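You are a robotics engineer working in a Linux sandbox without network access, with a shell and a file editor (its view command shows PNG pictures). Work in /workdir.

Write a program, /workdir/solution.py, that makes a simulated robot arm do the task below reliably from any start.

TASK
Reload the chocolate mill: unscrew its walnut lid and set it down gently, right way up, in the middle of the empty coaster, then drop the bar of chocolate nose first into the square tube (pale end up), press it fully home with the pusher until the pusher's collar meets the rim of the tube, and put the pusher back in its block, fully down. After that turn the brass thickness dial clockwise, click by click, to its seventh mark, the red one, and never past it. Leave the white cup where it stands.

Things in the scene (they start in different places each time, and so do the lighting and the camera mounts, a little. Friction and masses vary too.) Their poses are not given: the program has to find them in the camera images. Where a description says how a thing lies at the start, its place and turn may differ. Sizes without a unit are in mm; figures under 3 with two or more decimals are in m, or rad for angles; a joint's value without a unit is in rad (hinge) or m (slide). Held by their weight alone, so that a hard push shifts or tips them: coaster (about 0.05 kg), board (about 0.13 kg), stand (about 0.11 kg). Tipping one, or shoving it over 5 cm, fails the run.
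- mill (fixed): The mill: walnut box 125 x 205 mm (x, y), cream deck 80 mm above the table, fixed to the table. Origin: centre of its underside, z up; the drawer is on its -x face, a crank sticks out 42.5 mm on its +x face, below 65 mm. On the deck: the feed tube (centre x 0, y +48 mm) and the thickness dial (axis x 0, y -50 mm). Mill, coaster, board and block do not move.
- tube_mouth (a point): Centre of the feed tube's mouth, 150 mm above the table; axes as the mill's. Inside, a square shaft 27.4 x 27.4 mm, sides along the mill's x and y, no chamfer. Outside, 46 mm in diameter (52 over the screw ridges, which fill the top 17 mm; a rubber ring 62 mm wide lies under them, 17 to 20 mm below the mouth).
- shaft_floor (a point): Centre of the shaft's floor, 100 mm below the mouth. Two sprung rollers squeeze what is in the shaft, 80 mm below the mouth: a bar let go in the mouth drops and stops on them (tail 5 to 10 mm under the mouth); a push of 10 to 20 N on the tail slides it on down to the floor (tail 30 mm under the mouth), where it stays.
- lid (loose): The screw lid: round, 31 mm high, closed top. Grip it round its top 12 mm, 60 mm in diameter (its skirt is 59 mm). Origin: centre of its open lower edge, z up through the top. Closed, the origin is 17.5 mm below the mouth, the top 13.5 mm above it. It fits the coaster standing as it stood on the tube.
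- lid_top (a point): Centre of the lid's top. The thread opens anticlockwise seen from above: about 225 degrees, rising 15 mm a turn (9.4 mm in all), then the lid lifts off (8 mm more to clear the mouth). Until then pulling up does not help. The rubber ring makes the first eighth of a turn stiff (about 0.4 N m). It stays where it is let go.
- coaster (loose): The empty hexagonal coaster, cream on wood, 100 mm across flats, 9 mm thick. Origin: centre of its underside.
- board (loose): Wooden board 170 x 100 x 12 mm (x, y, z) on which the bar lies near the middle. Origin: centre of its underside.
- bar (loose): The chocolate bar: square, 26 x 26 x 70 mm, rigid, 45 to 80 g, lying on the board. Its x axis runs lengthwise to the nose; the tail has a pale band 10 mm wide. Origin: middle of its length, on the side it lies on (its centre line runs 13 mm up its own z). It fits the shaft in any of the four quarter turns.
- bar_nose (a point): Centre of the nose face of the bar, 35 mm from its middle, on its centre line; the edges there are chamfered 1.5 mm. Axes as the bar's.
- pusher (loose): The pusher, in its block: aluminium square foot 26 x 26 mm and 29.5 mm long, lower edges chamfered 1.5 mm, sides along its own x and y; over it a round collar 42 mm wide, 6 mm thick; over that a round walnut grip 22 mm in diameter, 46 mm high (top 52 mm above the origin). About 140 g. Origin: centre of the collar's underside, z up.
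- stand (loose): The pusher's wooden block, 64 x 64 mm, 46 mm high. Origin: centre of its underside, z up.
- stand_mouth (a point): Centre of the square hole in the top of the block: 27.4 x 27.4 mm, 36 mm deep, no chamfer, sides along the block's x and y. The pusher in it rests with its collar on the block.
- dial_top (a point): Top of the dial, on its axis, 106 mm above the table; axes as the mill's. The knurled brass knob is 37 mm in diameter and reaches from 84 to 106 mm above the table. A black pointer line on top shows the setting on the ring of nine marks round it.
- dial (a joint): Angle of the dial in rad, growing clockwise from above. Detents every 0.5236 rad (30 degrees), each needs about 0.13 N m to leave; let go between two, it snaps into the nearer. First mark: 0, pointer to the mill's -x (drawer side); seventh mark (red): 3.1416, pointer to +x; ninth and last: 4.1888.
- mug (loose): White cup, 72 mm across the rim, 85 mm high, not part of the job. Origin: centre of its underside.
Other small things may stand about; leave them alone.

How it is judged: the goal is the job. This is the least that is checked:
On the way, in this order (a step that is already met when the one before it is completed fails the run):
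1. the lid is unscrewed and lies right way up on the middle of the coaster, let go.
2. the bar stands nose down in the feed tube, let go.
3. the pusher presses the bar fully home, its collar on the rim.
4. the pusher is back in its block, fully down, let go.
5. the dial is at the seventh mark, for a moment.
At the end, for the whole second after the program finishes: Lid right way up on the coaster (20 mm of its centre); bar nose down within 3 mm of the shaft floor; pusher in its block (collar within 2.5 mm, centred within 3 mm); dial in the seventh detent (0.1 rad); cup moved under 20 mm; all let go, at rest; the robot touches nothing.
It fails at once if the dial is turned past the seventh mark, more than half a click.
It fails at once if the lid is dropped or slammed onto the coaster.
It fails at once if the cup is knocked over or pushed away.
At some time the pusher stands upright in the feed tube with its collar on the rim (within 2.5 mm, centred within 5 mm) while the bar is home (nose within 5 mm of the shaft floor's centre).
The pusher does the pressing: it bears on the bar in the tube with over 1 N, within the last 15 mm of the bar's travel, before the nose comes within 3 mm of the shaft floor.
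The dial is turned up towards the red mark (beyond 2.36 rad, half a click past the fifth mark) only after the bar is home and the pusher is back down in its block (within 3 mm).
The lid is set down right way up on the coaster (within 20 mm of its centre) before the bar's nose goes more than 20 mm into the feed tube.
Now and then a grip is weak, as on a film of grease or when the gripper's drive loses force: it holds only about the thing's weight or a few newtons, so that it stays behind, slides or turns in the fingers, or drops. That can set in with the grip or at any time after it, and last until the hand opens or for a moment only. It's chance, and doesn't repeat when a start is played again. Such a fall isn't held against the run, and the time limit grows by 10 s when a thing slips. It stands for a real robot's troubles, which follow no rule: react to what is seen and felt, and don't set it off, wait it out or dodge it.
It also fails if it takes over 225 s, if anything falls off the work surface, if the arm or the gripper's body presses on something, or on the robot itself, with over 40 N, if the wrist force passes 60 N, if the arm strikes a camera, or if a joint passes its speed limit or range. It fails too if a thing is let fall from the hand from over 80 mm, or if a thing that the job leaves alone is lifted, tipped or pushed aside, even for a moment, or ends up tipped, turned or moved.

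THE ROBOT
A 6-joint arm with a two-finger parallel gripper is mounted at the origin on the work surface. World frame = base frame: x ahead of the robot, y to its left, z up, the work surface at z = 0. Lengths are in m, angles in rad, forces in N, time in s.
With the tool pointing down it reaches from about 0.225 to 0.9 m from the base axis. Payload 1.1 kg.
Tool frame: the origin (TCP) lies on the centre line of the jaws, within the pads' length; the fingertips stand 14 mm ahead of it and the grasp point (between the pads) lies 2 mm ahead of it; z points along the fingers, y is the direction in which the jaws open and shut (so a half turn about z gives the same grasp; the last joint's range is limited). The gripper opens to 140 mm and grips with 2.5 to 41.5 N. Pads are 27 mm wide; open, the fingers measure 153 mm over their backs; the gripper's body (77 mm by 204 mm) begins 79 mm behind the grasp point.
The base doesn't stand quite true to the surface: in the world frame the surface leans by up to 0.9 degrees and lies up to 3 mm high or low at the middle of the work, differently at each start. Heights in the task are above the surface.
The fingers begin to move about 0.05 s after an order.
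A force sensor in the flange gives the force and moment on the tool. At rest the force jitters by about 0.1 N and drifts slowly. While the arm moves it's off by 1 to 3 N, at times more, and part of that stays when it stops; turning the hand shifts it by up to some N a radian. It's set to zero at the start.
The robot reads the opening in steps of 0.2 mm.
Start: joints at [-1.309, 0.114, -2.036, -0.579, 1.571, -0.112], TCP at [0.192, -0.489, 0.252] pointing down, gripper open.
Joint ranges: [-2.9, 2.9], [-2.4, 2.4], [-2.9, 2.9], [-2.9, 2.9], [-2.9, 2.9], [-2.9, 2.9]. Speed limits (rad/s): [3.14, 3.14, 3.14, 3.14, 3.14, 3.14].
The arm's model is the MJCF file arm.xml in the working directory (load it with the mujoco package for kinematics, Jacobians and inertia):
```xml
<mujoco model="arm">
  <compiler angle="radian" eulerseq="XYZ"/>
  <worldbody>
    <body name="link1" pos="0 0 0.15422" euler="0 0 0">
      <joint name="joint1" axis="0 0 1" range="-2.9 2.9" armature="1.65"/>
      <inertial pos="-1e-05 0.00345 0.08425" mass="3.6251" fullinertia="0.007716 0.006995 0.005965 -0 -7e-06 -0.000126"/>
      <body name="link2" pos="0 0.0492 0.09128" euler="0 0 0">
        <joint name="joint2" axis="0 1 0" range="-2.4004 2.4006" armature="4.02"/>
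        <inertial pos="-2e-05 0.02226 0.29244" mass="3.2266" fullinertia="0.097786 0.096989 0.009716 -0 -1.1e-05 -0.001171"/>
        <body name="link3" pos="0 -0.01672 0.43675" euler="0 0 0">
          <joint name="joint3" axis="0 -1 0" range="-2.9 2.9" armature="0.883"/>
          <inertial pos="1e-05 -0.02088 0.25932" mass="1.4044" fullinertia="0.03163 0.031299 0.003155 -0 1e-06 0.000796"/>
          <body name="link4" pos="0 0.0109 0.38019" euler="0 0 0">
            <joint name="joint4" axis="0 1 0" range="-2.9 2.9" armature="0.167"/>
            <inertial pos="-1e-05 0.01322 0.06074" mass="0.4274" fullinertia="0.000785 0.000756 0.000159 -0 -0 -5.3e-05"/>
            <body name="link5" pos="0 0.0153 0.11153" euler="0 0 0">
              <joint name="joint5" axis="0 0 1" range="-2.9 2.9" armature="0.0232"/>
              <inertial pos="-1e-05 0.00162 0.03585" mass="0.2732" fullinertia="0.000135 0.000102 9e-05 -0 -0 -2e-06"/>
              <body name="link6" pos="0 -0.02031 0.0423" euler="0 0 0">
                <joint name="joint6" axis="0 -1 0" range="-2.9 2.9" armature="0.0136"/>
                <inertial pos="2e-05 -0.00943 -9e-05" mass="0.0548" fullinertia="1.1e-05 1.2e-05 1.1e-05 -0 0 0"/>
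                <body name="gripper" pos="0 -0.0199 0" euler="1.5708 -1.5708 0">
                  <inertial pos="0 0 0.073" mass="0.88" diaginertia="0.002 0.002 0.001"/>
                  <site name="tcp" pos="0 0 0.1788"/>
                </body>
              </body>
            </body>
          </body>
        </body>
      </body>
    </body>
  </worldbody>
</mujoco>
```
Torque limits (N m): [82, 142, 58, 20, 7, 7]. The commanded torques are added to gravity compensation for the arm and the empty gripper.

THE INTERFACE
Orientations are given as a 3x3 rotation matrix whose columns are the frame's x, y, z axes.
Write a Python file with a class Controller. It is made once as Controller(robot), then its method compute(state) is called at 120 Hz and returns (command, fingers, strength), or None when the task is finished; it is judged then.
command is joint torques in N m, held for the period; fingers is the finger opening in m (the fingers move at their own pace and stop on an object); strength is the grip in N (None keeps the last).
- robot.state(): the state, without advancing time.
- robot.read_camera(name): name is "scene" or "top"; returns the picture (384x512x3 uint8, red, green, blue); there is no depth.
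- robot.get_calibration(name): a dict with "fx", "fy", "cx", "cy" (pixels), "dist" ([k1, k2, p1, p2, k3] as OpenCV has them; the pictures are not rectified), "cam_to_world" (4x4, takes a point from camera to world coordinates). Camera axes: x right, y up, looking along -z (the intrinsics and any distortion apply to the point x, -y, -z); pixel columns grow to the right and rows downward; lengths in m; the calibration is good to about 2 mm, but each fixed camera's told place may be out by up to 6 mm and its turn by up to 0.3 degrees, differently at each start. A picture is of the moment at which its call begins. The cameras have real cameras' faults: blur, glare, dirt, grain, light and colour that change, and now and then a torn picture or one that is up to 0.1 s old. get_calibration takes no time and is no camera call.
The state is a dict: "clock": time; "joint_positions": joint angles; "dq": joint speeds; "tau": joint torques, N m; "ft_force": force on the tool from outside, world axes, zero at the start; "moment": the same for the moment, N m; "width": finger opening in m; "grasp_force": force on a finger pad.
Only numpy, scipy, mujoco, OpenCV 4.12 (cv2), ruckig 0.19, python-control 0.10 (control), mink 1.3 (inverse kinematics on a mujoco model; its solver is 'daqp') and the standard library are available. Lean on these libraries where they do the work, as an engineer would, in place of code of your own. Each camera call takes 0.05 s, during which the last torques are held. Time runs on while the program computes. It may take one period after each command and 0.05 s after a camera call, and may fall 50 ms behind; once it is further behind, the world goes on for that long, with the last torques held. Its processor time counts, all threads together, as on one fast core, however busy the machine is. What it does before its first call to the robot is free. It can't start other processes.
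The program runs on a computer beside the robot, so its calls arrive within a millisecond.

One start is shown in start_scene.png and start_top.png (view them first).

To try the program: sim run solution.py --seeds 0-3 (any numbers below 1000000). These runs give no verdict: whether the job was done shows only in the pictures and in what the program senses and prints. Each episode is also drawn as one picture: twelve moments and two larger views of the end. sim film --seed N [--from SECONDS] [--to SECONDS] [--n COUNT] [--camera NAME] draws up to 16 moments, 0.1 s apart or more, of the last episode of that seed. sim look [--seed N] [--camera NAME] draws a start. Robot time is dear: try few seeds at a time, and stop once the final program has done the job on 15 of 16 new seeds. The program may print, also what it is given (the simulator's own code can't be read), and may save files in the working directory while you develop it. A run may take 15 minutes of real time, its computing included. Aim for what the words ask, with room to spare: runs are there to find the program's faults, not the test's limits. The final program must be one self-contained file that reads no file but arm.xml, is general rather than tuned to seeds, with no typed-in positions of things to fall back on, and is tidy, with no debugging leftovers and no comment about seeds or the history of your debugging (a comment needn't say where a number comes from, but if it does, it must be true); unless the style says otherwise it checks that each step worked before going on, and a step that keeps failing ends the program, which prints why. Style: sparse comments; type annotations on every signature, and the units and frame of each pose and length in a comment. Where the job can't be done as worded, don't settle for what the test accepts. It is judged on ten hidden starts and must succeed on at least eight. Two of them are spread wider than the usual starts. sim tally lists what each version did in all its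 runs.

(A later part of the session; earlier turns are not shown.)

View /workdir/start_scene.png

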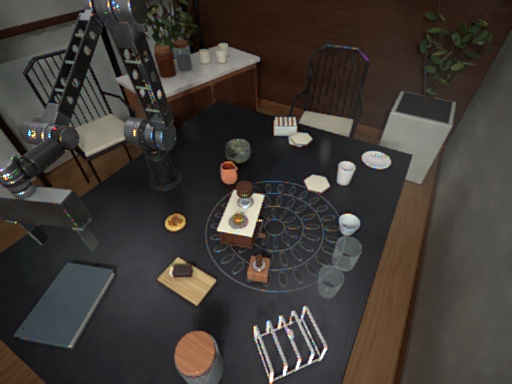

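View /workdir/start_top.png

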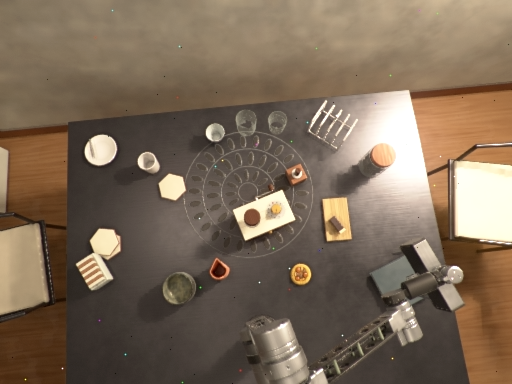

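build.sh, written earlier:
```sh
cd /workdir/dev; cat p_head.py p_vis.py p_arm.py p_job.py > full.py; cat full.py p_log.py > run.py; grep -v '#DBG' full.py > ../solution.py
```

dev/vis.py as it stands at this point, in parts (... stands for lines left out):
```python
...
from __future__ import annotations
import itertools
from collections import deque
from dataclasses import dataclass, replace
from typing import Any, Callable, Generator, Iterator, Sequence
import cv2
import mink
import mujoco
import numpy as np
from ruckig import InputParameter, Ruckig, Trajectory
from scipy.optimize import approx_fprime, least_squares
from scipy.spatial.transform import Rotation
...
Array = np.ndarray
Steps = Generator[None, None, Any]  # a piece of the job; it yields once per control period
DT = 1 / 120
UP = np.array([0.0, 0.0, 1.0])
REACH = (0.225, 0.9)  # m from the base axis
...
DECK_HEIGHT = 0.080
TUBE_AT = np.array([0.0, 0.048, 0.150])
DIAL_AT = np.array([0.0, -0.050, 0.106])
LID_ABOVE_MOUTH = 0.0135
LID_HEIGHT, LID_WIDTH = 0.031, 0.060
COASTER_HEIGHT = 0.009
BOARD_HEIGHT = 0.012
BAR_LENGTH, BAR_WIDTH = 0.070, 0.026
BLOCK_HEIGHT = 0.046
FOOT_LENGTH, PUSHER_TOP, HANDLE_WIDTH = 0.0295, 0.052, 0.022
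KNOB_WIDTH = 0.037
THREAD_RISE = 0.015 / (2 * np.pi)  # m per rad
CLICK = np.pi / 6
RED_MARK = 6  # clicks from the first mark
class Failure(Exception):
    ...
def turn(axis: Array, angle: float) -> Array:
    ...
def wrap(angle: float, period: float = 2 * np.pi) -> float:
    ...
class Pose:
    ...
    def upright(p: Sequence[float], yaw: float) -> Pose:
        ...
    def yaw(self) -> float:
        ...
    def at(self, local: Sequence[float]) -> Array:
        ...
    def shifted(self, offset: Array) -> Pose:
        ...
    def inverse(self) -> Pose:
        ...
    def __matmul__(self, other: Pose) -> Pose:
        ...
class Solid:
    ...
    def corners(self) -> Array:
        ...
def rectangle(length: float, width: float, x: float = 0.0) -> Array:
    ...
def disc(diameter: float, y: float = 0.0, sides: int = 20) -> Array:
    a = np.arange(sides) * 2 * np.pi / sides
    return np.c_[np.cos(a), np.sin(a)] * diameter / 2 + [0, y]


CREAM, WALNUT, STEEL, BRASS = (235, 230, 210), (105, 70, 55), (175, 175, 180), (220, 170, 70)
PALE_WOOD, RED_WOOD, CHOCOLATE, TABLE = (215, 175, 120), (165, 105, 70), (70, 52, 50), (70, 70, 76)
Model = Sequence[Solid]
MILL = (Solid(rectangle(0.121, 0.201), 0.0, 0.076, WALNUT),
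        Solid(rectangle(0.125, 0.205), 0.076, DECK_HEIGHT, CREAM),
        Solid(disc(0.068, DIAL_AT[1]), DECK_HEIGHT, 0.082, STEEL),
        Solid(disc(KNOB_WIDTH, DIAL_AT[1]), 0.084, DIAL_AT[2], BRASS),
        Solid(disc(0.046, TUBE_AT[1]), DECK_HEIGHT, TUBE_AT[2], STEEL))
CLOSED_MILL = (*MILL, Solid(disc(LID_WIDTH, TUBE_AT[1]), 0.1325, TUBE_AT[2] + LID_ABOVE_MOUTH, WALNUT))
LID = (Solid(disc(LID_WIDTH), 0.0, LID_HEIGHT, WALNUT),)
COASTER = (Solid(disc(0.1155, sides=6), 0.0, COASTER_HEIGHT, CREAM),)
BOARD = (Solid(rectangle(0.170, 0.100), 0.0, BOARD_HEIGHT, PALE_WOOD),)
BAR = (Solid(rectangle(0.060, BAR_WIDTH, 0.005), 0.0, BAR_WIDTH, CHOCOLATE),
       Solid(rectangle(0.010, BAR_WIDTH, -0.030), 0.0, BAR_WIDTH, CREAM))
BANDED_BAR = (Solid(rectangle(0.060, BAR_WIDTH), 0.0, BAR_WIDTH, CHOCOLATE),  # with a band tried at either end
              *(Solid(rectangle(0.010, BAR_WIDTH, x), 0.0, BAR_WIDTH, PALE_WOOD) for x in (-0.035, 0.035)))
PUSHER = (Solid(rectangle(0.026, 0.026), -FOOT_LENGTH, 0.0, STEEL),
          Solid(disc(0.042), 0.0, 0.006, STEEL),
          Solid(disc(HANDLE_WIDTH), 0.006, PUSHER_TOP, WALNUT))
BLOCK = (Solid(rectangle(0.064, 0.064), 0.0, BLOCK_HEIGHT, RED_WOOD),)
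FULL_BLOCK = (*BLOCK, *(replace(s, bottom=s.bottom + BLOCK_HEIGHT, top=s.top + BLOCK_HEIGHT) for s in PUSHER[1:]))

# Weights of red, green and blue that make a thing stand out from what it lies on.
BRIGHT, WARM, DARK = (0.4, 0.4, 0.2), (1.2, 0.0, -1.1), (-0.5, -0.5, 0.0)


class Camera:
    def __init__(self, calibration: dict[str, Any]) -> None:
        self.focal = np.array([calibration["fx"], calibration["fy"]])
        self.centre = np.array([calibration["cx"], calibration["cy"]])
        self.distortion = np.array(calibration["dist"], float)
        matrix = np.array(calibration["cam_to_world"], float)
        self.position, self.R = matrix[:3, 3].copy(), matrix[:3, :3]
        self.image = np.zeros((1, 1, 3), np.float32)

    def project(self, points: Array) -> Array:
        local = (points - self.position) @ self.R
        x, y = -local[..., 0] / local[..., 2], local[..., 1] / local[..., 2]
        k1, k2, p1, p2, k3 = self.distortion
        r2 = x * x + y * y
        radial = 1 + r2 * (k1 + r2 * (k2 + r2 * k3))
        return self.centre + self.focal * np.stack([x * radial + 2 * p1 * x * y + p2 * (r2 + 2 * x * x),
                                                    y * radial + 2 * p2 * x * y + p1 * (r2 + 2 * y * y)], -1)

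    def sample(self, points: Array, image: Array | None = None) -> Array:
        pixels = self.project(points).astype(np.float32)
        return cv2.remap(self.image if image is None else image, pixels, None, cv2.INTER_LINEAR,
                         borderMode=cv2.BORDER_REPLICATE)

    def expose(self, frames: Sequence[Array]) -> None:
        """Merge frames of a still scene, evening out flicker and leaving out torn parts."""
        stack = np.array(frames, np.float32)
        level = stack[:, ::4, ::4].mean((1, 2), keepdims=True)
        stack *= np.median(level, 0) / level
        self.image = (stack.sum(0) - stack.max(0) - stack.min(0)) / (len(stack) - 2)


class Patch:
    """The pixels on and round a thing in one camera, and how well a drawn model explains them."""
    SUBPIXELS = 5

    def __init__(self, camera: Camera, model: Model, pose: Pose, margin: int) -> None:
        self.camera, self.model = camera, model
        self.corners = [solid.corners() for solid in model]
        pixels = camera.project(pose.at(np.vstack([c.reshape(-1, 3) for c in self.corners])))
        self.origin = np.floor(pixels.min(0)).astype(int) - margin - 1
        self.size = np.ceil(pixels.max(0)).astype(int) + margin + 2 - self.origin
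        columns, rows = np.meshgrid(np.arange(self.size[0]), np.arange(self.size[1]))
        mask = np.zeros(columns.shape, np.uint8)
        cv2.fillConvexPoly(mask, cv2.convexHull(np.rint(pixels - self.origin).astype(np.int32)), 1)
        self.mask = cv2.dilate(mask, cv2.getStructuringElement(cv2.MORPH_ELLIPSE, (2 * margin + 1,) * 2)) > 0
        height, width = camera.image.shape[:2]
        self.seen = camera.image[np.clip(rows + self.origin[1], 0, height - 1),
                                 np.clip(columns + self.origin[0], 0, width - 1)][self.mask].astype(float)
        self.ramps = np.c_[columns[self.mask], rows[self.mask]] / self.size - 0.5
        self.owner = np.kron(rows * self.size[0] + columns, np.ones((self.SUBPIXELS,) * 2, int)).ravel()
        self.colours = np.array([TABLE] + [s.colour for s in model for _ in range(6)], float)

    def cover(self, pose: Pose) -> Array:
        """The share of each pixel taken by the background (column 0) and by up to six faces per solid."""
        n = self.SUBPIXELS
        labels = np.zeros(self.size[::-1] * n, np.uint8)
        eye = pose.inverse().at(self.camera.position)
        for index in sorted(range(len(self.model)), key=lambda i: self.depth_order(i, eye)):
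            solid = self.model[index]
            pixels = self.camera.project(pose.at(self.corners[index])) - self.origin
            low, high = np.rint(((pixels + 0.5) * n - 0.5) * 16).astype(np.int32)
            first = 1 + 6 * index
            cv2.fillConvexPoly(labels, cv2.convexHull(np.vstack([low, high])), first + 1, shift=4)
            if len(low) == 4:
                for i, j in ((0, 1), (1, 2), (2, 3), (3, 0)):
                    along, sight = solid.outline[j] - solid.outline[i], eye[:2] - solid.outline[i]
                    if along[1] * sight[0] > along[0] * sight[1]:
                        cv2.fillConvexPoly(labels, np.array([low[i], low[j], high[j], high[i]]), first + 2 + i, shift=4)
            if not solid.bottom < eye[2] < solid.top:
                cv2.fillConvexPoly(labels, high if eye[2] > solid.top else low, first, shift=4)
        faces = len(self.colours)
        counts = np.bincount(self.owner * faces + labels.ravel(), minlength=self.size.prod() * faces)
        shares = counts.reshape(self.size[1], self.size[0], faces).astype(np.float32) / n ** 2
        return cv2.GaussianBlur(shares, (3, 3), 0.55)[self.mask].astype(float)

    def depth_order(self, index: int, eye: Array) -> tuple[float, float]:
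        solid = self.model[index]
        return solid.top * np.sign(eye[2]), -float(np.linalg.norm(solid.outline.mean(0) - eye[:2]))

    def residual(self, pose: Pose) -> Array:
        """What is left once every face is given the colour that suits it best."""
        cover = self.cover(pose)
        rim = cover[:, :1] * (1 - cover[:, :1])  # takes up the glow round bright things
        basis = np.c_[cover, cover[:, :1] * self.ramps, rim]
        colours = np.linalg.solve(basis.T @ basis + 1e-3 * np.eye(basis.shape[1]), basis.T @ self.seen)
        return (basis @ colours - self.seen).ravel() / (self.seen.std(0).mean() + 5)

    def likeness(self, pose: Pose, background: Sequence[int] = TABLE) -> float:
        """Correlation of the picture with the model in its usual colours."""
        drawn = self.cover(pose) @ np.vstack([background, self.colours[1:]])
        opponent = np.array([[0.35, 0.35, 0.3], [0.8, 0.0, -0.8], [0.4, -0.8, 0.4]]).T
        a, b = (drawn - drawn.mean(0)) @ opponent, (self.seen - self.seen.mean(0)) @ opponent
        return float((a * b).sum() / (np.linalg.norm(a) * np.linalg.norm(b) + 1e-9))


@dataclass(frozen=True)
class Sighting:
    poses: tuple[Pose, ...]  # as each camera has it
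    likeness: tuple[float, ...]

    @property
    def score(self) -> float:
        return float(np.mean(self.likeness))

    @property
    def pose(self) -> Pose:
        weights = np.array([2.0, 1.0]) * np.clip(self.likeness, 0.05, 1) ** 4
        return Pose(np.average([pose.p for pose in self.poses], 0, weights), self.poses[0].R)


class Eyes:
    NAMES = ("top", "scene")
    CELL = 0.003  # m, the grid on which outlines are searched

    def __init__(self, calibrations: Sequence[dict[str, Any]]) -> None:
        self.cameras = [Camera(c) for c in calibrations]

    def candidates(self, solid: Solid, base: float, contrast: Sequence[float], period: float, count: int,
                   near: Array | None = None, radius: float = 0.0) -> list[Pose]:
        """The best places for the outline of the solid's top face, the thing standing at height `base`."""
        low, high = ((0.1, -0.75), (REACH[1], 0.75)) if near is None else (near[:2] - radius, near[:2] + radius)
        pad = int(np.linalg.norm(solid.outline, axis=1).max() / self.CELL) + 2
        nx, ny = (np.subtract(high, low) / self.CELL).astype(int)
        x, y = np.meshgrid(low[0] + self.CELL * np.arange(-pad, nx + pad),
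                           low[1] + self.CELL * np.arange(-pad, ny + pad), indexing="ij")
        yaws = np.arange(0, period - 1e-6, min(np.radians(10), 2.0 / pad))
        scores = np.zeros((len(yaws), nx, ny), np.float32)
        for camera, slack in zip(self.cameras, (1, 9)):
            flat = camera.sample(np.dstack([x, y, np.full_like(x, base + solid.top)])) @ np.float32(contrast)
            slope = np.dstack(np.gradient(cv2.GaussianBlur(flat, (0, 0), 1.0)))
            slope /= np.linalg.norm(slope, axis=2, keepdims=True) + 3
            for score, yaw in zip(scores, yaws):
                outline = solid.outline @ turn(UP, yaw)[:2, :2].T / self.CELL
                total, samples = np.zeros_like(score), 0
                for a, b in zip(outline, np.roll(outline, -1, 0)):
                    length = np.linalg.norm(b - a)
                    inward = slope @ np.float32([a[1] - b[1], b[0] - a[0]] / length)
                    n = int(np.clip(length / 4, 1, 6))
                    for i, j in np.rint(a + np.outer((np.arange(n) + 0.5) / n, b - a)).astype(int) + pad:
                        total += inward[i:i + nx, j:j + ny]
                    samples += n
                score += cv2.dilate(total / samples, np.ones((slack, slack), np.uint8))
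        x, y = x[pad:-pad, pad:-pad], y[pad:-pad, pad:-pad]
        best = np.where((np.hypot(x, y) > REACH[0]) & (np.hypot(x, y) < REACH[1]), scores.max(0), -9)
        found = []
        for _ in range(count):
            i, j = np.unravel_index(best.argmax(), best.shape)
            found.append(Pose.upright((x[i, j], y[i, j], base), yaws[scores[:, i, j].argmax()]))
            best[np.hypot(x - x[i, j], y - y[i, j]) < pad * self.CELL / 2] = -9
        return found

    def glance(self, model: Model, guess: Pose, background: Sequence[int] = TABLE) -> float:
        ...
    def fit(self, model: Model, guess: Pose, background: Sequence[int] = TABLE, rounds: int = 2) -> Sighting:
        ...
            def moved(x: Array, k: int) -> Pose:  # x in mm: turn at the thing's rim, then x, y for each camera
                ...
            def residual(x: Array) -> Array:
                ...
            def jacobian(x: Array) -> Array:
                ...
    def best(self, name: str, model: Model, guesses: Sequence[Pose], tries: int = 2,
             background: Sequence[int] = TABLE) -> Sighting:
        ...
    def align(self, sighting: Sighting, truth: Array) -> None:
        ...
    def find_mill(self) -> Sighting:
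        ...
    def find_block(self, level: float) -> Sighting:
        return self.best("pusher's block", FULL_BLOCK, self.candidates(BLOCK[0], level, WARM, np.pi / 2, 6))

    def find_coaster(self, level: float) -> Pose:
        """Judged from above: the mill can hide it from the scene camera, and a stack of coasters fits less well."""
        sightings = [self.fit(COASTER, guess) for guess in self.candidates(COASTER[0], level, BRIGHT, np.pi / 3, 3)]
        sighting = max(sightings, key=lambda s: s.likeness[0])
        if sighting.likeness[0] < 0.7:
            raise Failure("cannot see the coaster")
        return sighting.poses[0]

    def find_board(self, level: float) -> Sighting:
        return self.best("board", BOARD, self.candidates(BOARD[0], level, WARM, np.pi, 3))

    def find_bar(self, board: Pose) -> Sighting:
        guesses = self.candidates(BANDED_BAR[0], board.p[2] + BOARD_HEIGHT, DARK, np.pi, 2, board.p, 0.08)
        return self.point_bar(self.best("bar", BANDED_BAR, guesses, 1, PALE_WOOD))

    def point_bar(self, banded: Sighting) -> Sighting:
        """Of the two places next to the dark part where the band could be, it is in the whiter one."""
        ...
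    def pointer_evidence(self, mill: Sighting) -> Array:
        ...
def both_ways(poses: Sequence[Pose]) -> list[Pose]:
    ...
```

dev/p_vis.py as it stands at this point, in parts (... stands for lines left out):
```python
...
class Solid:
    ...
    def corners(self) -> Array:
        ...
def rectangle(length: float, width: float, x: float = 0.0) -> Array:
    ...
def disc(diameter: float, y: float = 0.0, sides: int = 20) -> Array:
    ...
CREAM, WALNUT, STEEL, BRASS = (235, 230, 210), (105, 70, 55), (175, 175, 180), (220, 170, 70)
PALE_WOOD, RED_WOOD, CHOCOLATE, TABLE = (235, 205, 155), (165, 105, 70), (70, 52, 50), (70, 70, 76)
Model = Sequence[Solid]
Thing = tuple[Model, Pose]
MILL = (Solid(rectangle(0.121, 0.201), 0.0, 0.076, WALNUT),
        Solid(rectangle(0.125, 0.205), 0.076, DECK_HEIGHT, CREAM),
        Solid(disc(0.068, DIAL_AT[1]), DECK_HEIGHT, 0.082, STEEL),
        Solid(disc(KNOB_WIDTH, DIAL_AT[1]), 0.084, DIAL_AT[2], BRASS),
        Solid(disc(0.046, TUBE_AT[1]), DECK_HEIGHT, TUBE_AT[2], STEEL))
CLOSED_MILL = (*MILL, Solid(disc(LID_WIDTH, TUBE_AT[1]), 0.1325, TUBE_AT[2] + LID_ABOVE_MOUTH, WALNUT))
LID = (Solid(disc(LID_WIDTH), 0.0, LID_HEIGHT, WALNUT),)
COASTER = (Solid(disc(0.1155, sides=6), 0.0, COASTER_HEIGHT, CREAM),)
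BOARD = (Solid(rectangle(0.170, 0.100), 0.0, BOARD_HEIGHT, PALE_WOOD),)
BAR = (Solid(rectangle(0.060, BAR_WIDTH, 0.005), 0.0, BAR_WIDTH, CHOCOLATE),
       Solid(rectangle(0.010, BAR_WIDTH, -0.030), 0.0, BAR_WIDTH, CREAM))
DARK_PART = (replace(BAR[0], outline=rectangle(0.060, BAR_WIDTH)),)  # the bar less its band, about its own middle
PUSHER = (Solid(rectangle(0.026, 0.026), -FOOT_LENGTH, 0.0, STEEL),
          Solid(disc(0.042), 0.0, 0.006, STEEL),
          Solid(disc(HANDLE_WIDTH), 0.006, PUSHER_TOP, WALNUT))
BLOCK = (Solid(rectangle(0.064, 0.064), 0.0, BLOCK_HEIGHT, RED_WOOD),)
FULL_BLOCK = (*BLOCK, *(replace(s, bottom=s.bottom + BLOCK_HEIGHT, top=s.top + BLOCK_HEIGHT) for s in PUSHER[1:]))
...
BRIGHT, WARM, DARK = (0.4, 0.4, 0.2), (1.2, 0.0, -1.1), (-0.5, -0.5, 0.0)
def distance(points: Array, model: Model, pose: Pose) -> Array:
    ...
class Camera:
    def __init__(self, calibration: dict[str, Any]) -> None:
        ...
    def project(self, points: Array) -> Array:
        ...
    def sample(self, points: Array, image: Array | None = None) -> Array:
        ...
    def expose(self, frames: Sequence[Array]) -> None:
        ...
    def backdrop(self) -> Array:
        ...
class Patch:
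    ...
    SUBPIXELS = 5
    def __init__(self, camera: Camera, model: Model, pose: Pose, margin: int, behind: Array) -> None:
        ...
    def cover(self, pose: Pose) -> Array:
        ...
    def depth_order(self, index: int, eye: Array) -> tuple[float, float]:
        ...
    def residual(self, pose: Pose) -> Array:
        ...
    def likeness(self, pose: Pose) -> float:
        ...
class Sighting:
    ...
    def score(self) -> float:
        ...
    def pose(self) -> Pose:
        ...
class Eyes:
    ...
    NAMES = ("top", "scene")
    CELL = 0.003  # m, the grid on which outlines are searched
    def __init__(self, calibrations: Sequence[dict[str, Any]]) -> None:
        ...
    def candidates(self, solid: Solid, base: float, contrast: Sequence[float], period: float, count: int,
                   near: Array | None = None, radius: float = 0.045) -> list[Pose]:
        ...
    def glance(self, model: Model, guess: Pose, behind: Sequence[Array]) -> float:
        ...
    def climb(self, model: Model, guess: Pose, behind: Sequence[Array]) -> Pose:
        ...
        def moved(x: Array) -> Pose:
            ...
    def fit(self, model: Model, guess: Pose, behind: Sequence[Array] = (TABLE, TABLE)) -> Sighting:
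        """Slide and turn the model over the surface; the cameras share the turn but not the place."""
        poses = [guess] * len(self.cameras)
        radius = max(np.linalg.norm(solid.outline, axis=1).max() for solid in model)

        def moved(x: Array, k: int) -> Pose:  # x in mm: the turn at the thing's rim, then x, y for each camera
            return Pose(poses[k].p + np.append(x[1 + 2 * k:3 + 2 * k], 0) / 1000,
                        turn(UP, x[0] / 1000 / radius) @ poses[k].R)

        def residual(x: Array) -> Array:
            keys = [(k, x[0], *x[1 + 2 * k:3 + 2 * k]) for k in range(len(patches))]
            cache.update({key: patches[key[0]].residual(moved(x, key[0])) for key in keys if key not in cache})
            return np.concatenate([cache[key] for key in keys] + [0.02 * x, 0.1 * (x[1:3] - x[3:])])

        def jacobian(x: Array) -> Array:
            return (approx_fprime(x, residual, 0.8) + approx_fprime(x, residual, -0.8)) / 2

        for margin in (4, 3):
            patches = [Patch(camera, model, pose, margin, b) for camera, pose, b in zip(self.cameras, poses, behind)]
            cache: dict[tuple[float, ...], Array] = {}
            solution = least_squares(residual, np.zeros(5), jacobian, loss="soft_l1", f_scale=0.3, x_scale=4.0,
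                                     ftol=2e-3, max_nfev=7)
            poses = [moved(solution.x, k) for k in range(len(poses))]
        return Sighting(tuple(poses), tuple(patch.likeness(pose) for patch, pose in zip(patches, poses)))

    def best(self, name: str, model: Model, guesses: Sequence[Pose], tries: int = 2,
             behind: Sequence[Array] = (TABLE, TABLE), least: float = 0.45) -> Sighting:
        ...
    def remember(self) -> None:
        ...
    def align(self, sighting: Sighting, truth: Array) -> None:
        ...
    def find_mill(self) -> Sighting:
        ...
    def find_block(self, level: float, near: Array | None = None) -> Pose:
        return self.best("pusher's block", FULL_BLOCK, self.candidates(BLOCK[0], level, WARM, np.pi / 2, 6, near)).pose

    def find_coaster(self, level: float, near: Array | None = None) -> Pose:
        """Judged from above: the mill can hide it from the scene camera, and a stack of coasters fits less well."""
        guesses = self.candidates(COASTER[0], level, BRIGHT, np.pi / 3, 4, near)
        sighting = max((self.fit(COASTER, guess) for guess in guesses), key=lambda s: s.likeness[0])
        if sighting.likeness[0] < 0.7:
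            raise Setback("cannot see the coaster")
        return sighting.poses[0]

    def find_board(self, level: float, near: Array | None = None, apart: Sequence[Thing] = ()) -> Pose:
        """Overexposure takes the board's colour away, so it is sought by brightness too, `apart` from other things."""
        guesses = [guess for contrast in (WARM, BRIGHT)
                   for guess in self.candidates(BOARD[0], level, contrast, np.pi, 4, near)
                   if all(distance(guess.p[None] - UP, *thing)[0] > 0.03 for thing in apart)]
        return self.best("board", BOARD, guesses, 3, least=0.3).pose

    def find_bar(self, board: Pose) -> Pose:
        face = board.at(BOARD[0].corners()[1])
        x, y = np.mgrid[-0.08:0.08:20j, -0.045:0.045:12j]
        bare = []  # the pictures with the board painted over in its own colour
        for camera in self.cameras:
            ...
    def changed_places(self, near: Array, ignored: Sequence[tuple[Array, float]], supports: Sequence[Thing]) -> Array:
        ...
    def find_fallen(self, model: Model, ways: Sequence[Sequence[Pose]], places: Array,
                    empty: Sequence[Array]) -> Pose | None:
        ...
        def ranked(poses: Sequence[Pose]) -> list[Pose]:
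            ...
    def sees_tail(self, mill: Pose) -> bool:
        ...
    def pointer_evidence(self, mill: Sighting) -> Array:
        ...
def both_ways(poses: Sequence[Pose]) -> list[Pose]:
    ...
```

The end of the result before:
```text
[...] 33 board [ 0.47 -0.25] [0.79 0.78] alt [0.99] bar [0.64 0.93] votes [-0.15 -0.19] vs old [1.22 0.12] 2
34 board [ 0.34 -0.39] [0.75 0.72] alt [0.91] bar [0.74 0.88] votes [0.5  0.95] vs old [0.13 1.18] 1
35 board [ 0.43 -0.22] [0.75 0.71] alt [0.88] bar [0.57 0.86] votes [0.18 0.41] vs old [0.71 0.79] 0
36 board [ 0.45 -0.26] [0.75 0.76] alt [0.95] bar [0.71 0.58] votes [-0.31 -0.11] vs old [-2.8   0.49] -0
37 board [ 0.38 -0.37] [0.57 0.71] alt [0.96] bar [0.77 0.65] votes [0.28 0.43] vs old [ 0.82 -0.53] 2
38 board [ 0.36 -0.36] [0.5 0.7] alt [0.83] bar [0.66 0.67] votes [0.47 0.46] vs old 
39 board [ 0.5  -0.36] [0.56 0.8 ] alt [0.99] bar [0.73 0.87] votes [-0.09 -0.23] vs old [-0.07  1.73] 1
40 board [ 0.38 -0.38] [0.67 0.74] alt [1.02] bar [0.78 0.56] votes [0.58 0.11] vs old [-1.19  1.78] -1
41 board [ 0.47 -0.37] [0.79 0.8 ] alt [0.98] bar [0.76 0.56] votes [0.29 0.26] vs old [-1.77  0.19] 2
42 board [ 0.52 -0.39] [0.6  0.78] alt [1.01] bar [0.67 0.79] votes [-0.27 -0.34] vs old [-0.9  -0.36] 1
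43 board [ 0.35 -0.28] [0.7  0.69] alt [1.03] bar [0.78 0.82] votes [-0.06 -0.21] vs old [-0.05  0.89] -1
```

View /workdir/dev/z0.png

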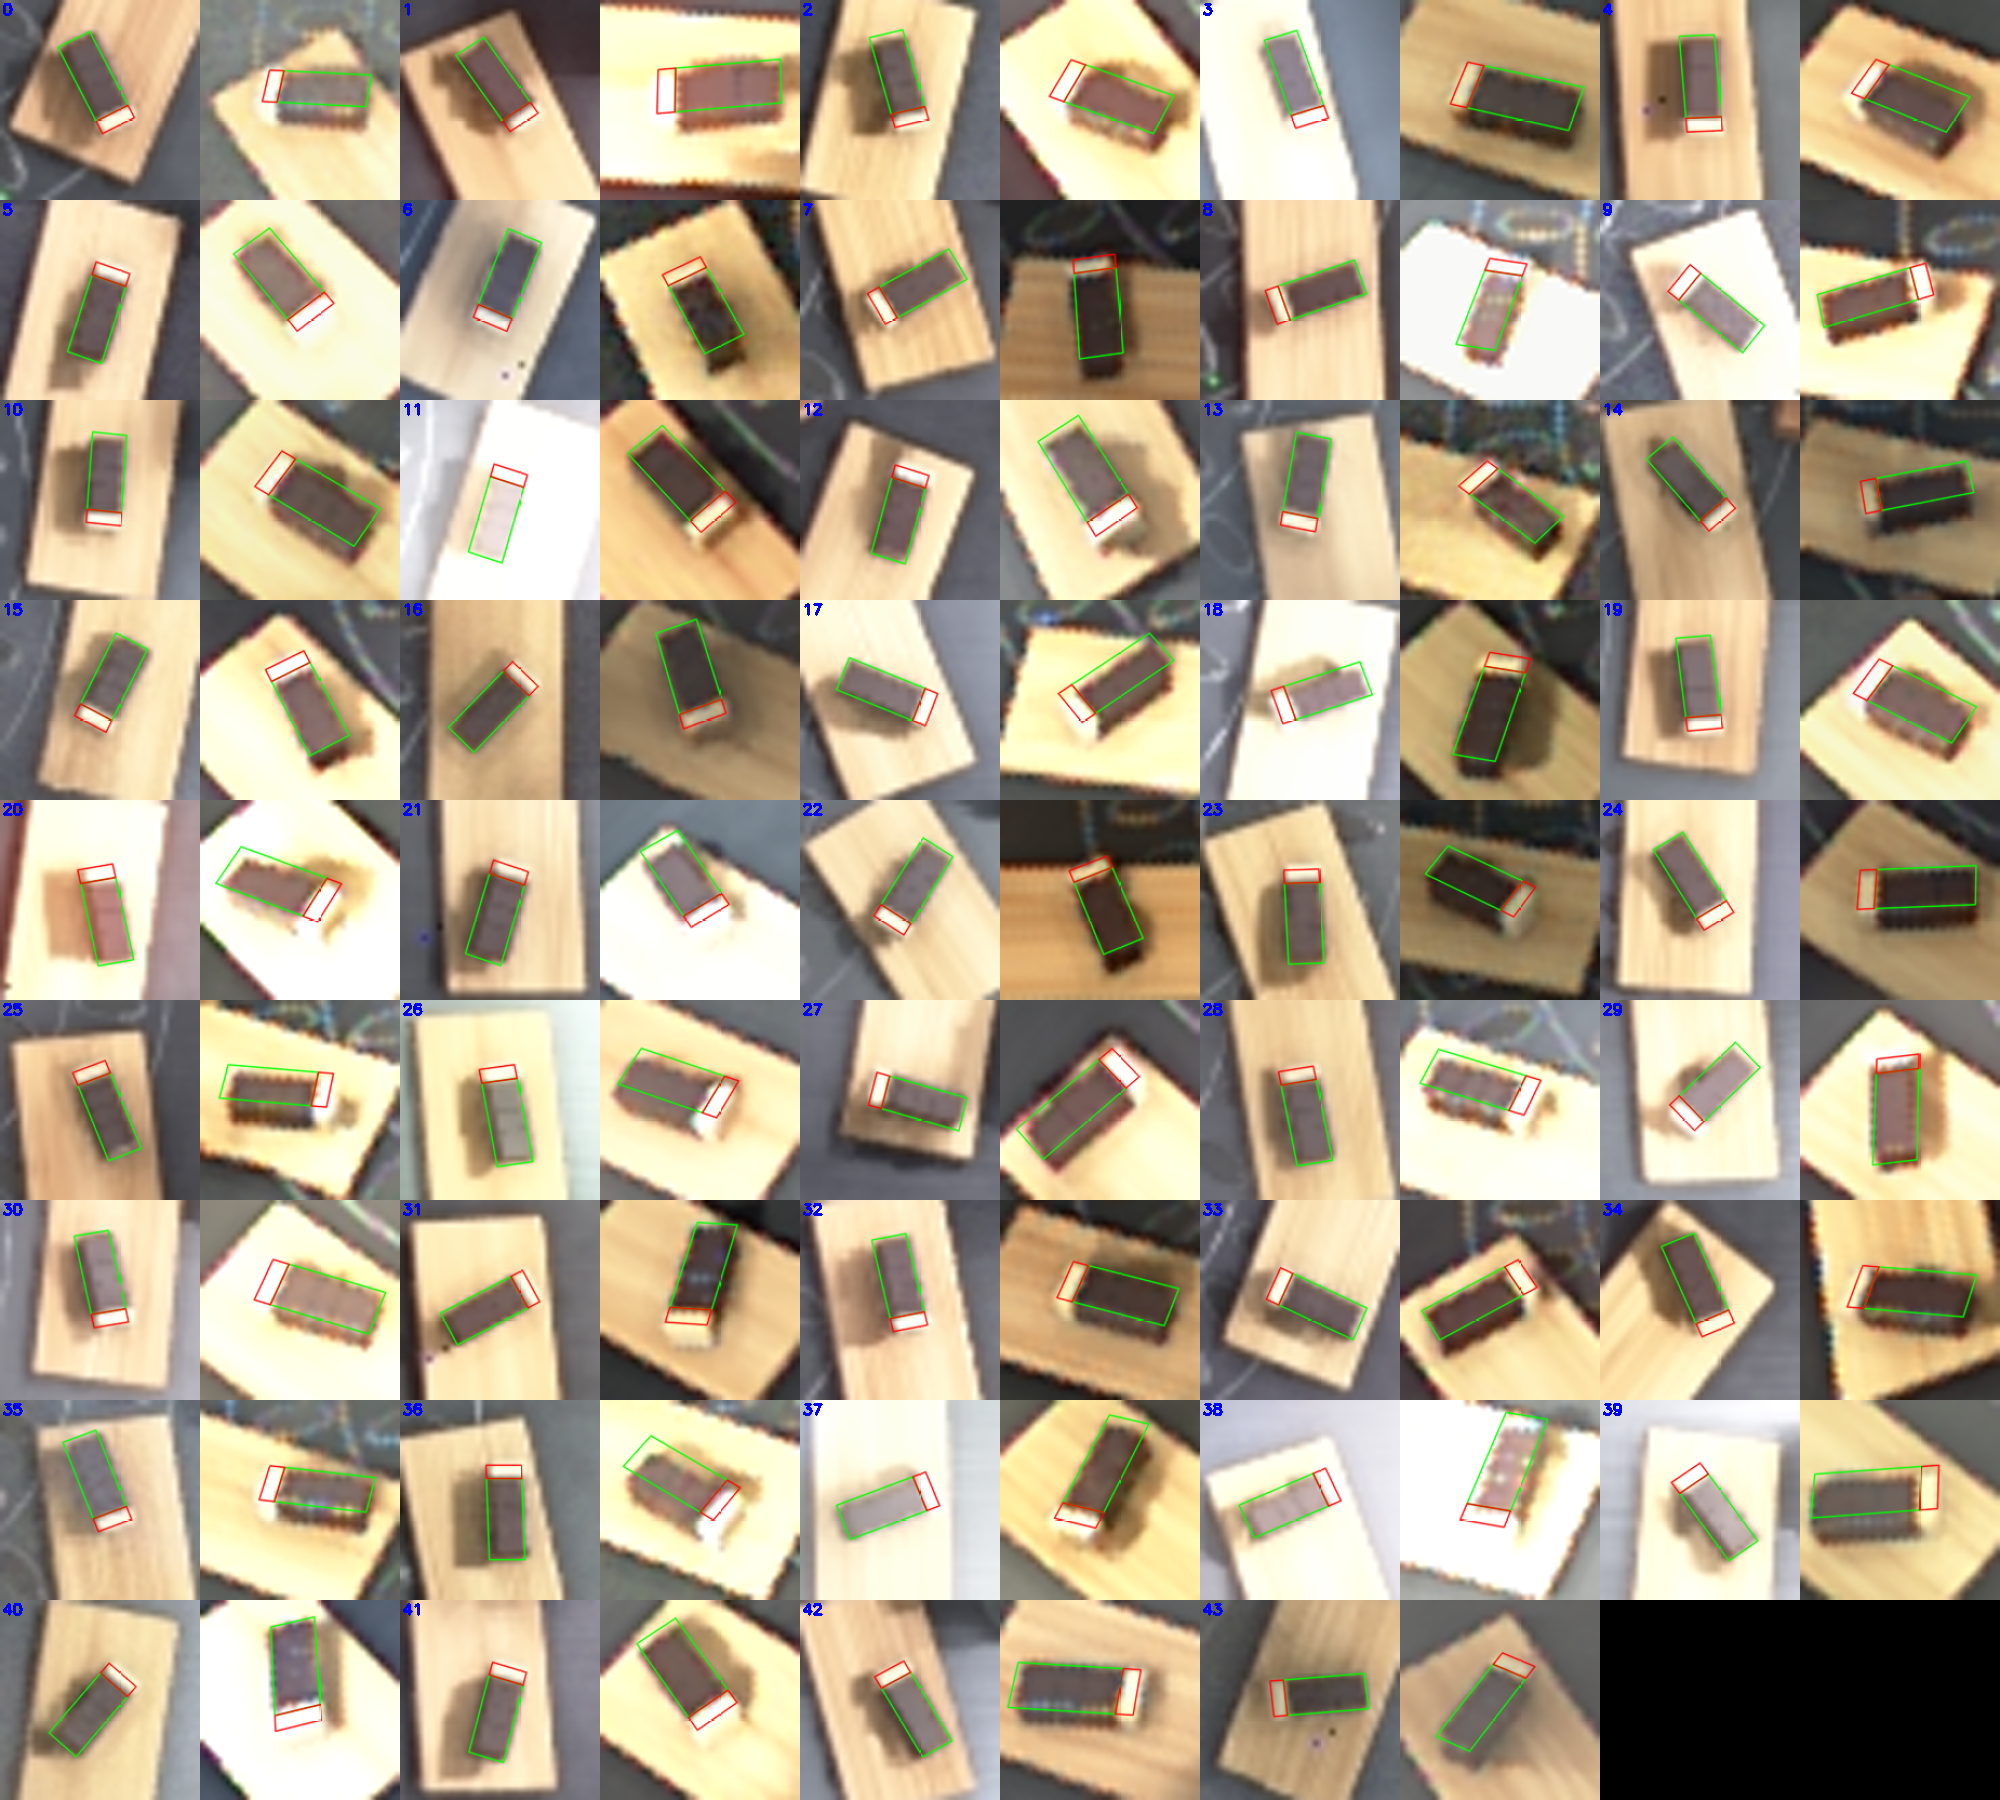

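```bash
cd /workdir/dev; cat > t12.py <<'E'
import os,sys,glob; os.chdir('/workdir'); os.environ['OPENBLAS_NUM_THREADS']='1'
import full as F, numpy as np, pickle, cv2
from multiprocessing import Pool
np.set_printoptions(precision=2,suppress=True,linewidth=200); buf=[]; F.print=lambda *a:buf.append(a)
def one(i):
    d=pickle.load(open(f'dev/data/s{i}.pkl','rb'))
    class R: get_calibration=staticmethod(lambda n:d['cal'][n])
    j=F.Job(R,F.Arm()); e=j.eyes; j.look=lambda n:iter(())
    for c,n in zip(e.cameras,e.NAMES): c.expose(d[n])
    list(j.survey()); ap=[*j.obstacles,(F.COASTER,j.coaster)]
    A=max([(e.fit(F.BOARD,g).score,*g.p[:2]) for c in (F.WARM,F.BRIGHT) for g in e.candidates(F.BOARD[0],0,c,np.pi,4) if np.linalg.norm(g.p-j.board.p)>.07 and all(F.distance(g.p[None]-F.UP,*t)[0]>.03 for t in ap)],default=(0,0,0))
    B=max([(e.fit(F.FULL_BLOCK,g).score,*g.p[:2]) for g in e.candidates(F.BLOCK[0],0,F.WARM,np.pi/2,6) if np.linalg.norm(g.p-j.block.p)>.04])
    return np.r_[i,e.fit(F.BOARD,j.board).score,A,e.fit(F.FULL_BLOCK,j.block).score,B]
r=np.array(Pool(4).map(one,range(44))); print(r[np.argsort(r[:,1]-r[:,2])[:5]]); print(r[np.argsort(r[:,5]-r[:,6])[:5]])
for fn in sorted(glob.glob('dev/logs/*')):
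    D=pickle.load(open(fn,'rb')); e=F.Eyes(D['cal']); t,ims,pos=D['looks'][-1]; buf.clear()
    for c,i,p in zip(e.cameras,ims,pos): c.image=i.astype(np.float32); c.position=p
    try: e.find_bar(F.Pose(*D['things']['board'])); r='FOUND'
    except F.Setback: r=''
    print(fn[-14:],round(t),r,[b[2] for b in buf if b[0]=='best'])
E
python3 t12.py
```

```text
[[26.    0.61  0.52  0.39  0.62  0.69  0.6   0.22 -0.16]
 [43.    0.69  0.55  0.38  0.62  0.75  0.49  0.4  -0.32]
 [34.    0.74  0.58  0.17 -0.54  0.73  0.61  0.21 -0.17]
 [40.    0.7   0.53  0.38  0.6   0.68  0.57  0.22 -0.18]
 [42.    0.69  0.52  0.38  0.61  0.77  0.56  0.21 -0.17]]
[[23.    0.78  0.51  0.38  0.61  0.67  0.62  0.22 -0.18]
 [26.    0.61  0.52  0.39  0.62  0.69  0.6   0.22 -0.16]
 [21.    0.74  0.51  0.38  0.61  0.69  0.59  0.22 -0.17]
 [20.    0.68  0.35  0.32  0.65  0.67  0.57  0.22 -0.17]
 [13.    0.8   0.53  0.37  0.6   0.72  0.61  0.21 -0.17]]
7756656319.pkl 108  []
7998029725.pkl 43 FOUND [array([0.64, 0.79])]
7998216649.pkl 106  []
8002480430.pkl 107  []
8004713595.pkl 110  []
8088990891.pkl 106  []
8171762610.pkl 107  []
8185036050.pkl 112  []
8193397876.pkl 111  []
8830986162.pkl 79  []
8832422840.pkl 176  []
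8836210380.pkl 77  []
8837838301.pkl 56  []
9600737709.pkl 99  []
9601091953.pkl 142  []
9604246726.pkl 173  []
9604275421.pkl 157  []
```

```bash
cd /workdir/dev; python3 - <<'E'
s=open('p_vis.py').read()
s=s.replace('''        return float(np.mean(self.likeness))
''','''        """Mean likeness, less a penalty if the cameras disagree, as they do on a thing of another height."""
        apart = np.linalg.norm(self.poses[0].p - self.poses[1].p)
        return float(np.mean(self.likeness) - 10 * max(apart - 0.008, 0))
''')
s=s.replace('''            best[np.hypot(x - x[i, j]''','''            SC.append((best[i, j], x[i, j], y[i, j]))  #DBG
            best[np.hypot(x - x[i, j]''').replace("class Eyes:","SC=[]  #DBG\nclass Eyes:")
open('p_vis.py','w').write(s)
s=open('t12.py').read()
s=s[:s.index('for fn in')].replace("    return np.r_[","""    o=[]
    for so,c,per,t in ((F.BOARD[0],F.WARM,np.pi,j.board),(F.BOARD[0],F.BRIGHT,np.pi,j.board),(F.BLOCK[0],F.WARM,np.pi/2,j.block),(F.COASTER[0],F.BRIGHT,np.pi/3,j.coaster),(F.MILL[1],F.BRIGHT,np.pi,j.mill)):
        F.SC.clear(); e.candidates(so,0,c,per,6); o+=[max([v for v,x,y in F.SC if (np.hypot(x-t.p[0],y-t.p[1])<.02)==k],default=0) for k in (True,False)]
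    return np.r_[""").replace("j.block).score,B]","j.block).score,B,o]")+"print(r[:,[0,*range(9,19)]])"
open('t12.py','w').write(s)
E
sh build.sh; python3 t12.py
```

```text
[[40.    0.7   0.53  0.38  0.6   0.68  0.57  0.22 -0.18  1.48  0.77  1.82  1.03  1.64  1.3   1.85  1.58  1.74  0.99]
 [43.    0.69  0.51  0.38  0.62  0.75  0.49  0.4  -0.32  1.7   0.88  1.77  1.13  1.52  1.35  1.82  1.64  1.67  0.95]
 [18.    0.74  0.56  0.38  0.61  0.74  0.57  0.22 -0.17  1.45  0.9   1.82  1.03  1.55  1.35  1.82  1.56  1.66  0.93]
 [26.    0.61  0.41  0.39  0.62  0.69  0.6   0.22 -0.16  1.53  0.77  1.72  1.14  1.56  1.4   1.78  1.56  1.69  0.98]
 [42.    0.69  0.49  0.38  0.61  0.77  0.55  0.21 -0.17  1.71  0.81  1.76  1.01  1.48  1.41  1.8   1.64  1.72  0.93]]
[[23.    0.78  0.43  0.38  0.61  0.67  0.62  0.22 -0.18  1.68  0.81  1.8   1.02  1.51  1.36  1.79  1.69  1.74  0.94]
 [26.    0.61  0.41  0.39  0.62  0.69  0.6   0.22 -0.16  1.53  0.77  1.72  1.14  1.56  1.4   1.78  1.56  1.69  0.98]
 [40.    0.7   0.53  0.38  0.6   0.68  0.57  0.22 -0.18  1.48  0.77  1.82  1.03  1.64  1.3   1.85  1.58  1.74  0.99]
 [31.    0.82  0.48  0.38  0.61  0.72  0.6   0.21 -0.17  1.69  0.81  1.84  1.16  1.58  1.43  1.86  1.67  1.77  0.98]
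 [ 5.    0.8   0.4   0.38  0.61  0.72  0.61  0.22 -0.17  1.24  0.83  1.85  1.01  1.44  1.5   1.54  1.59  1.7   1.03]]
[[ 0.    1.52  0.81  1.77  1.04  1.64  1.5   1.76  1.35  1.67  0.97]
 [ 1.    1.34  0.79  1.85  1.09  1.49  1.33  1.67  1.58  1.77  1.07]
 [ 2.    1.36  0.83  1.86  1.16  1.44  1.33  1.82  1.56  1.75  1.1 ]
 [ 3.    1.62  0.75  1.81  1.01  1.6   1.36  1.21  1.52  1.68  0.95]
 [ 4.    1.73  0.75  1.84  1.24  1.59  1.4   1.84  1.67  1.74  1.03]
 [ 5.    1.24  0.83  1.85  1.01  1.44  1.5   1.54  1.59  1.7   1.03]
 [ 6.    1.71  0.84  1.85  1.1   1.44  1.41  1.84  1.73  1.78  1.09]
 [ 7.    1.73  0.98  1.8   1.03  1.56  1.38  1.34  1.61  1.71  0.98]
 [ 8.    1.2   0.82  1.8   1.06  1.27  1.49  1.69  1.42  1.73  1.07]
 [ 9.    1.15  0.82  1.84  1.17  1.58  1.36  1.79  1.41  1.72  1.01]
 [10.    1.73  0.89  1.84  1.05  1.53  1.4   1.41  1.63  1.73  1.04]
 [11.    1.18  0.73  1.68  0.96  1.55  1.33  1.53  1.39  1.68  1.02]
 [12.    1.68  0.83  1.83  1.13  1.62  1.31  1.85  1.67  1.73  1.01]
 [13.    1.66  0.82  1.79  1.05  1.54  1.35  1.57  1.6   1.71  0.98]
 [14.    1.68  0.77  1.78  1.12  1.51  1.32  1.82  1.68  1.73  0.99]
 [15.    1.54  0.78  1.84  1.16  1.49  1.37  1.73  1.64  1.73  1.  ]
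 [16.    1.68  0.88  1.76  1.09  1.54  1.37  1.83  1.67  1.72  0.97]
 [17.    1.59  0.77  1.84  1.05  1.55  1.31  1.6   1.67  1.78  1.04]
 [18.    1.45  0.9   1.82  1.03  1.55  1.35  1.82  1.56  1.66  0.93]
 [19.    1.61  0.93  1.81  1.06  1.47  1.39  1.78  1.52  1.78  1.05]
 [20.    0.    0.73  1.85  1.08  1.62  1.46  1.7   1.4   1.73  1.09]
 [21.    1.35  0.85  1.83  1.15  1.53  1.41  1.83  1.54  1.75  0.97]
 [22.    1.72  0.82  1.81  1.03  1.62  1.38  1.56  1.67  1.72  0.99]
 [23.    1.68  0.81  1.8   1.02  1.51  1.36  1.79  1.69  1.74  0.94]
 [24.    1.71  0.83  1.81  1.02  1.54  1.37  1.83  1.66  1.73  1.  ]
 [25.    1.55  0.96  1.83  1.16  1.54  1.37  1.8   1.7   1.7   0.95]
 [26.    1.53  0.77  1.72  1.14  1.56  1.4   1.78  1.56  1.69  0.98]
 [27.    1.56  0.98  1.81  1.09  1.6   1.5   1.85  1.62  1.76  1.08]
 [28.    1.38  0.76  1.82  1.05  1.38  1.24  1.8   1.55  1.75  0.94]
 [29.    1.39  0.83  1.83  1.04  1.59  1.35  1.83  1.68  1.68  1.  ]
 [30.    1.16  0.71  1.81  0.98  1.42  1.42  1.75  1.48  1.68  1.01]
 [31.    1.69  0.81  1.84  1.16  1.58  1.43  1.86  1.67  1.77  0.98]
 [32.    1.71  0.8   1.84  1.11  1.46  1.44  1.85  1.67  1.77  1.  ]
 [33.    1.7   0.82  1.85  1.08  1.6   1.38  1.83  1.68  1.74  0.98]
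 [34.    1.72  0.91  1.86  1.18  1.5   1.41  1.51  1.71  1.75  0.98]
 [35.    1.6   0.9   1.81  1.05  1.63  1.33  1.83  1.68  1.81  1.08]
 [36.    1.33  0.77  1.83  1.02  1.47  1.43  1.79  1.39  1.72  1.11]
 [37.    1.55  0.75  1.74  1.08  1.56  1.43  1.68  1.69  1.7   0.92]
 [38.    0.97  0.73  1.71  1.06  1.34  1.36  1.64  1.22  1.62  1.05]
 [39.    1.56  0.77  1.74  0.99  1.56  1.37  1.63  1.6   1.66  0.99]
 [40.    1.48  0.77  1.82  1.03  1.64  1.3   1.85  1.58  1.74  0.99]
 [41.    1.72  0.86  1.85  1.06  1.51  1.45  1.85  1.64  1.73  0.99]
 [42.    1.71  0.81  1.76  1.01  1.48  1.41  1.8   1.64  1.72  0.93]
 [43.    1.7   0.88  1.77  1.13  1.52  1.35  1.82  1.64  1.67  0.95]]
```

```bash
cd /workdir/dev; python3 - <<'E'
s=open('p_vis.py').read()
s=s.replace("            SC.append((best[i, j], x[i, j], y[i, j]))  #DBG\n","").replace("SC=[]  #DBG\n","")
a=s.index('    def find_board('); b=s.index('    def find_bar(')
s=s[:a]+'''    def find_board(self, level: float, near: Array | None = None, apart: Sequence[Thing] = ()) -> Pose:
        """Goes by its bright outline, `apart` from the other things, since overexposure can take its colour away."""
        guesses = [guess for guess in self.candidates(BOARD[0], level, BRIGHT, np.pi, 4, near)
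                   if all(distance(guess.p[None] - UP, *thing)[0] > 0.03 for thing in apart)]
        return self.best("board", BOARD, guesses[:1], least=0.3).pose

'''+s[b:]
s=s.replace("    likeness: tuple[float, ...]\n","    likeness: tuple[float, ...]\n    misfit: float  # the share of the pictures' variance that the model's shape leaves unexplained\n")
s=s.replace('''"""Mean likeness, less a penalty if the cameras disagree, as they do on a thing of another height."""''','''"""Likeness less misfit, and less if the cameras disagree, as they do on a thing of another height."""''').replace("np.mean(self.likeness) - 10 *","np.mean(self.likeness) - 2 * self.misfit - 10 *")
s=s.replace('''        return Sighting(tuple(poses), tuple(patch.likeness(pose) for patch, pose in zip(patches, poses)))''','''        likeness = tuple(patch.likeness(pose) for patch, pose in zip(patches, poses))
        return Sighting(tuple(poses), likeness, float(np.mean(solution.fun ** 2)))''')
s=s.replace("np.pi / 3, 4, near","np.pi / 3, 5, near").replace("self.candidates(BLOCK[0], level, WARM, np.pi / 2, 6, near)).pose","guesses, 3).pose").replace('''        return self.best("pusher's block"''','''        guesses = self.candidates(BLOCK[0], level, WARM, np.pi / 2, 6, near)
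        return self.best("pusher's block"''')
open('p_vis.py','w').write(s)
s=open('t12.py').read()
a=s.index("    o=[]"); b=s.index("    return np.r_[")
s=s[:a]+s[b:]; s=s.replace(",B,o]",",B,*j.board.p[:2],*j.block.p[:2],*j.coaster.p[:2]]").replace("print(r[:,[0,*range(9,19)]])","print(r[:,9:].min(0),r[:,9:].max(0))")
open('t12.py','w').write(s)
E
sh build.sh; python3 t12.py; python3 t8.py | grep  "^==\|^fallen\|Error"; python3 t10.py | cut -c1-140 | awk '{print $1,$(NF-2),$(NF-1),$NF}' | tr '\n' ';'
```

```text
[[34.    0.01  0.22  0.17 -0.54  0.46 -0.13  0.21 -0.17  0.34 -0.38  0.49 -0.26  0.55  0.28]
 [30.    0.12 -0.03  0.18 -0.53  0.52 -0.09  0.21 -0.17  0.52 -0.34  0.63 -0.11  0.54  0.3 ]
 [ 8.    0.32  0.01  0.17 -0.53  0.51 -0.09  0.22 -0.17  0.4  -0.19  0.62 -0.31  0.34  0.34]
 [26.   -0.13 -0.52  0.39  0.62  0.42 -0.03  0.22 -0.16  0.34 -0.36  0.56 -0.28  0.4   0.33]
 [37.   -0.14 -0.55  0.12 -0.52  0.48 -0.18  0.21 -0.17  0.38 -0.37  0.63 -0.22  0.57  0.37]]
[[35.    0.1  -0.69  0.27  0.65  0.38 -0.04  0.38 -0.21  0.43 -0.22  0.54 -0.35  0.4   0.22]
 [11.    0.23 -0.53  0.37  0.6   0.5   0.05  0.22 -0.18  0.47 -0.34  0.68 -0.18  0.46  0.35]
 [26.   -0.13 -0.52  0.39  0.62  0.42 -0.03  0.22 -0.16  0.34 -0.36  0.56 -0.28  0.4   0.33]
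 [31.    0.34 -0.47  0.38  0.61  0.41 -0.05  0.21 -0.17  0.34 -0.34  0.53 -0.26  0.52  0.2 ]
 [23.    0.13 -0.54  0.38  0.61  0.49 -0.02  0.22 -0.18  0.46 -0.18  0.62 -0.32  0.6   0.29]]
[ 0.34 -0.39  0.49 -0.37  0.34  0.16] [ 0.57 -0.17  0.69 -0.11  0.62  0.41]
== 8830986162 27
fallen 2 [0.75 0.75]
fallen at (array([ 0.424,  0.435, -0.004]), array([0.999, 0.04 , 0.   ]))
== 8830986162 36
fallen 4 [0.78 0.77]
fallen at (array([ 0.424,  0.435, -0.004]), array([0.97 , 0.243, 0.   ]))
== 8836210380 22
fallen 4 [0.75 0.66]
fallen at (array([0.526, 0.289, 0.002]), array([0.99 , 0.141, 0.   ]))
== 8832422840 23
fallen 4 [0.65 0.73]
fallen at (array([ 0.543,  0.291, -0.001]), array([0.953, 0.304, 0.   ]))
== 8837838301 22
fallen 4 [0.75 0.53]
fallen at (array([0.609, 0.255, 0.001]), array([0.97 , 0.245, 0.   ]))
== 8832422840 58
fallen 4 [0.86 0.8 ] [0.34 0.72]
fallen at (array([ 0.493, -0.026,  0.079]), array([0.925, 0.38 , 0.   ]))
== 8832422840 85
fallen 4 [0.72 0.73] [0.47 0.21]
fallen at (array([ 0.366,  0.011, -0.001]), array([-0.982, -0.19 ,  0.   ]))
== 8832422840 112
== 8836210380 57
fallen 4 [0.71 0.74] [0.79 0.87]
fallen at (array([ 0.544, -0.005,  0.117]), array([ 0., -0., -1.]))
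== 8830986162 79
fallen 3 [0.25 0.89] [0.41 0.23]
fallen at (array([ 0.455,  0.028, -0.004]), array([-0.412,  0.911,  0.   ]))
== 8837838301 56
fallen 4 [0.77 0.64] [0.35 0.37]
fallen at (array([ 0.5  , -0.358,  0.001]), array([-0.864,  0.503,  0.   ]))
== 7998029725 42
fallen 0
fallen at None
== 7756656319 87
fallen 2 [0.54 0.35] [-0.03  0.35]
fallen at None
== 8002480430 87
fallen 1 [0.15 0.34] [0.22 0.3 ]
fallen at None
== 8185036050 87
fallen 0
fallen at None
== 8193397876 87
fallen 2 [0.55 0.55] [0.46 0.23]
fallen at None
0 [-0.24 1.37] 1;1 [-0.6 -0.64] -1;2 2.2 -0.27] 0;3 [0.78 0.27] 0;4 [0.97 1.48] 2;5 [-1.22 0.53] 1;6 0.14 -0.12] 0;7 [0.88 0.19] -3;8 [0.43 0.86] -2;9 0.57 -0.64] 0;10 1.31 -1.06] -1;11 [-0.87 2.02] 2;12 [-2.13 1.24] -0;13 [-0.28 0.39] 3;14 [1.61 2.35] -2;15 [-0.34 2.11] 1;16 [-0.41 2.18] -5;17 [-0.05 1.13] -1;18 [-0.01 1.01] -4;19 2.17 -0.69] -0;20 [-1.03 0.26] 0;21 [-2.44 2.15] 2;22 0.28 -0.04] -1;23 [-2.28 1.13] 2;24 [-0.93 -0.15] -0;25 [-1.52 -0.19] 1;26 [0.37 1.43] 1;27 [-0.28 -0.41] 3;28 [-1.55 -0.48] 1;29 2.1 -3.84] -1;30 [-0.29 1.59] -1;31 [-0.96 1.93] -1;32 [0.97 0.16] -2;33 [1.22 0.12] 2;34 [1.08 0.26] -0;35 [0.71 0.79] 0;36 [-2.8 0.49] -0;37 -0.4 ] 3;38 0.46] vs old;39 [-0.07 1.73] 1;40 [-1.19 1.78] -1;41 [-1.77 0.19] 2;42 [-0.9 -0.36] 1;43 [-0.05 0.89] -1;
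```

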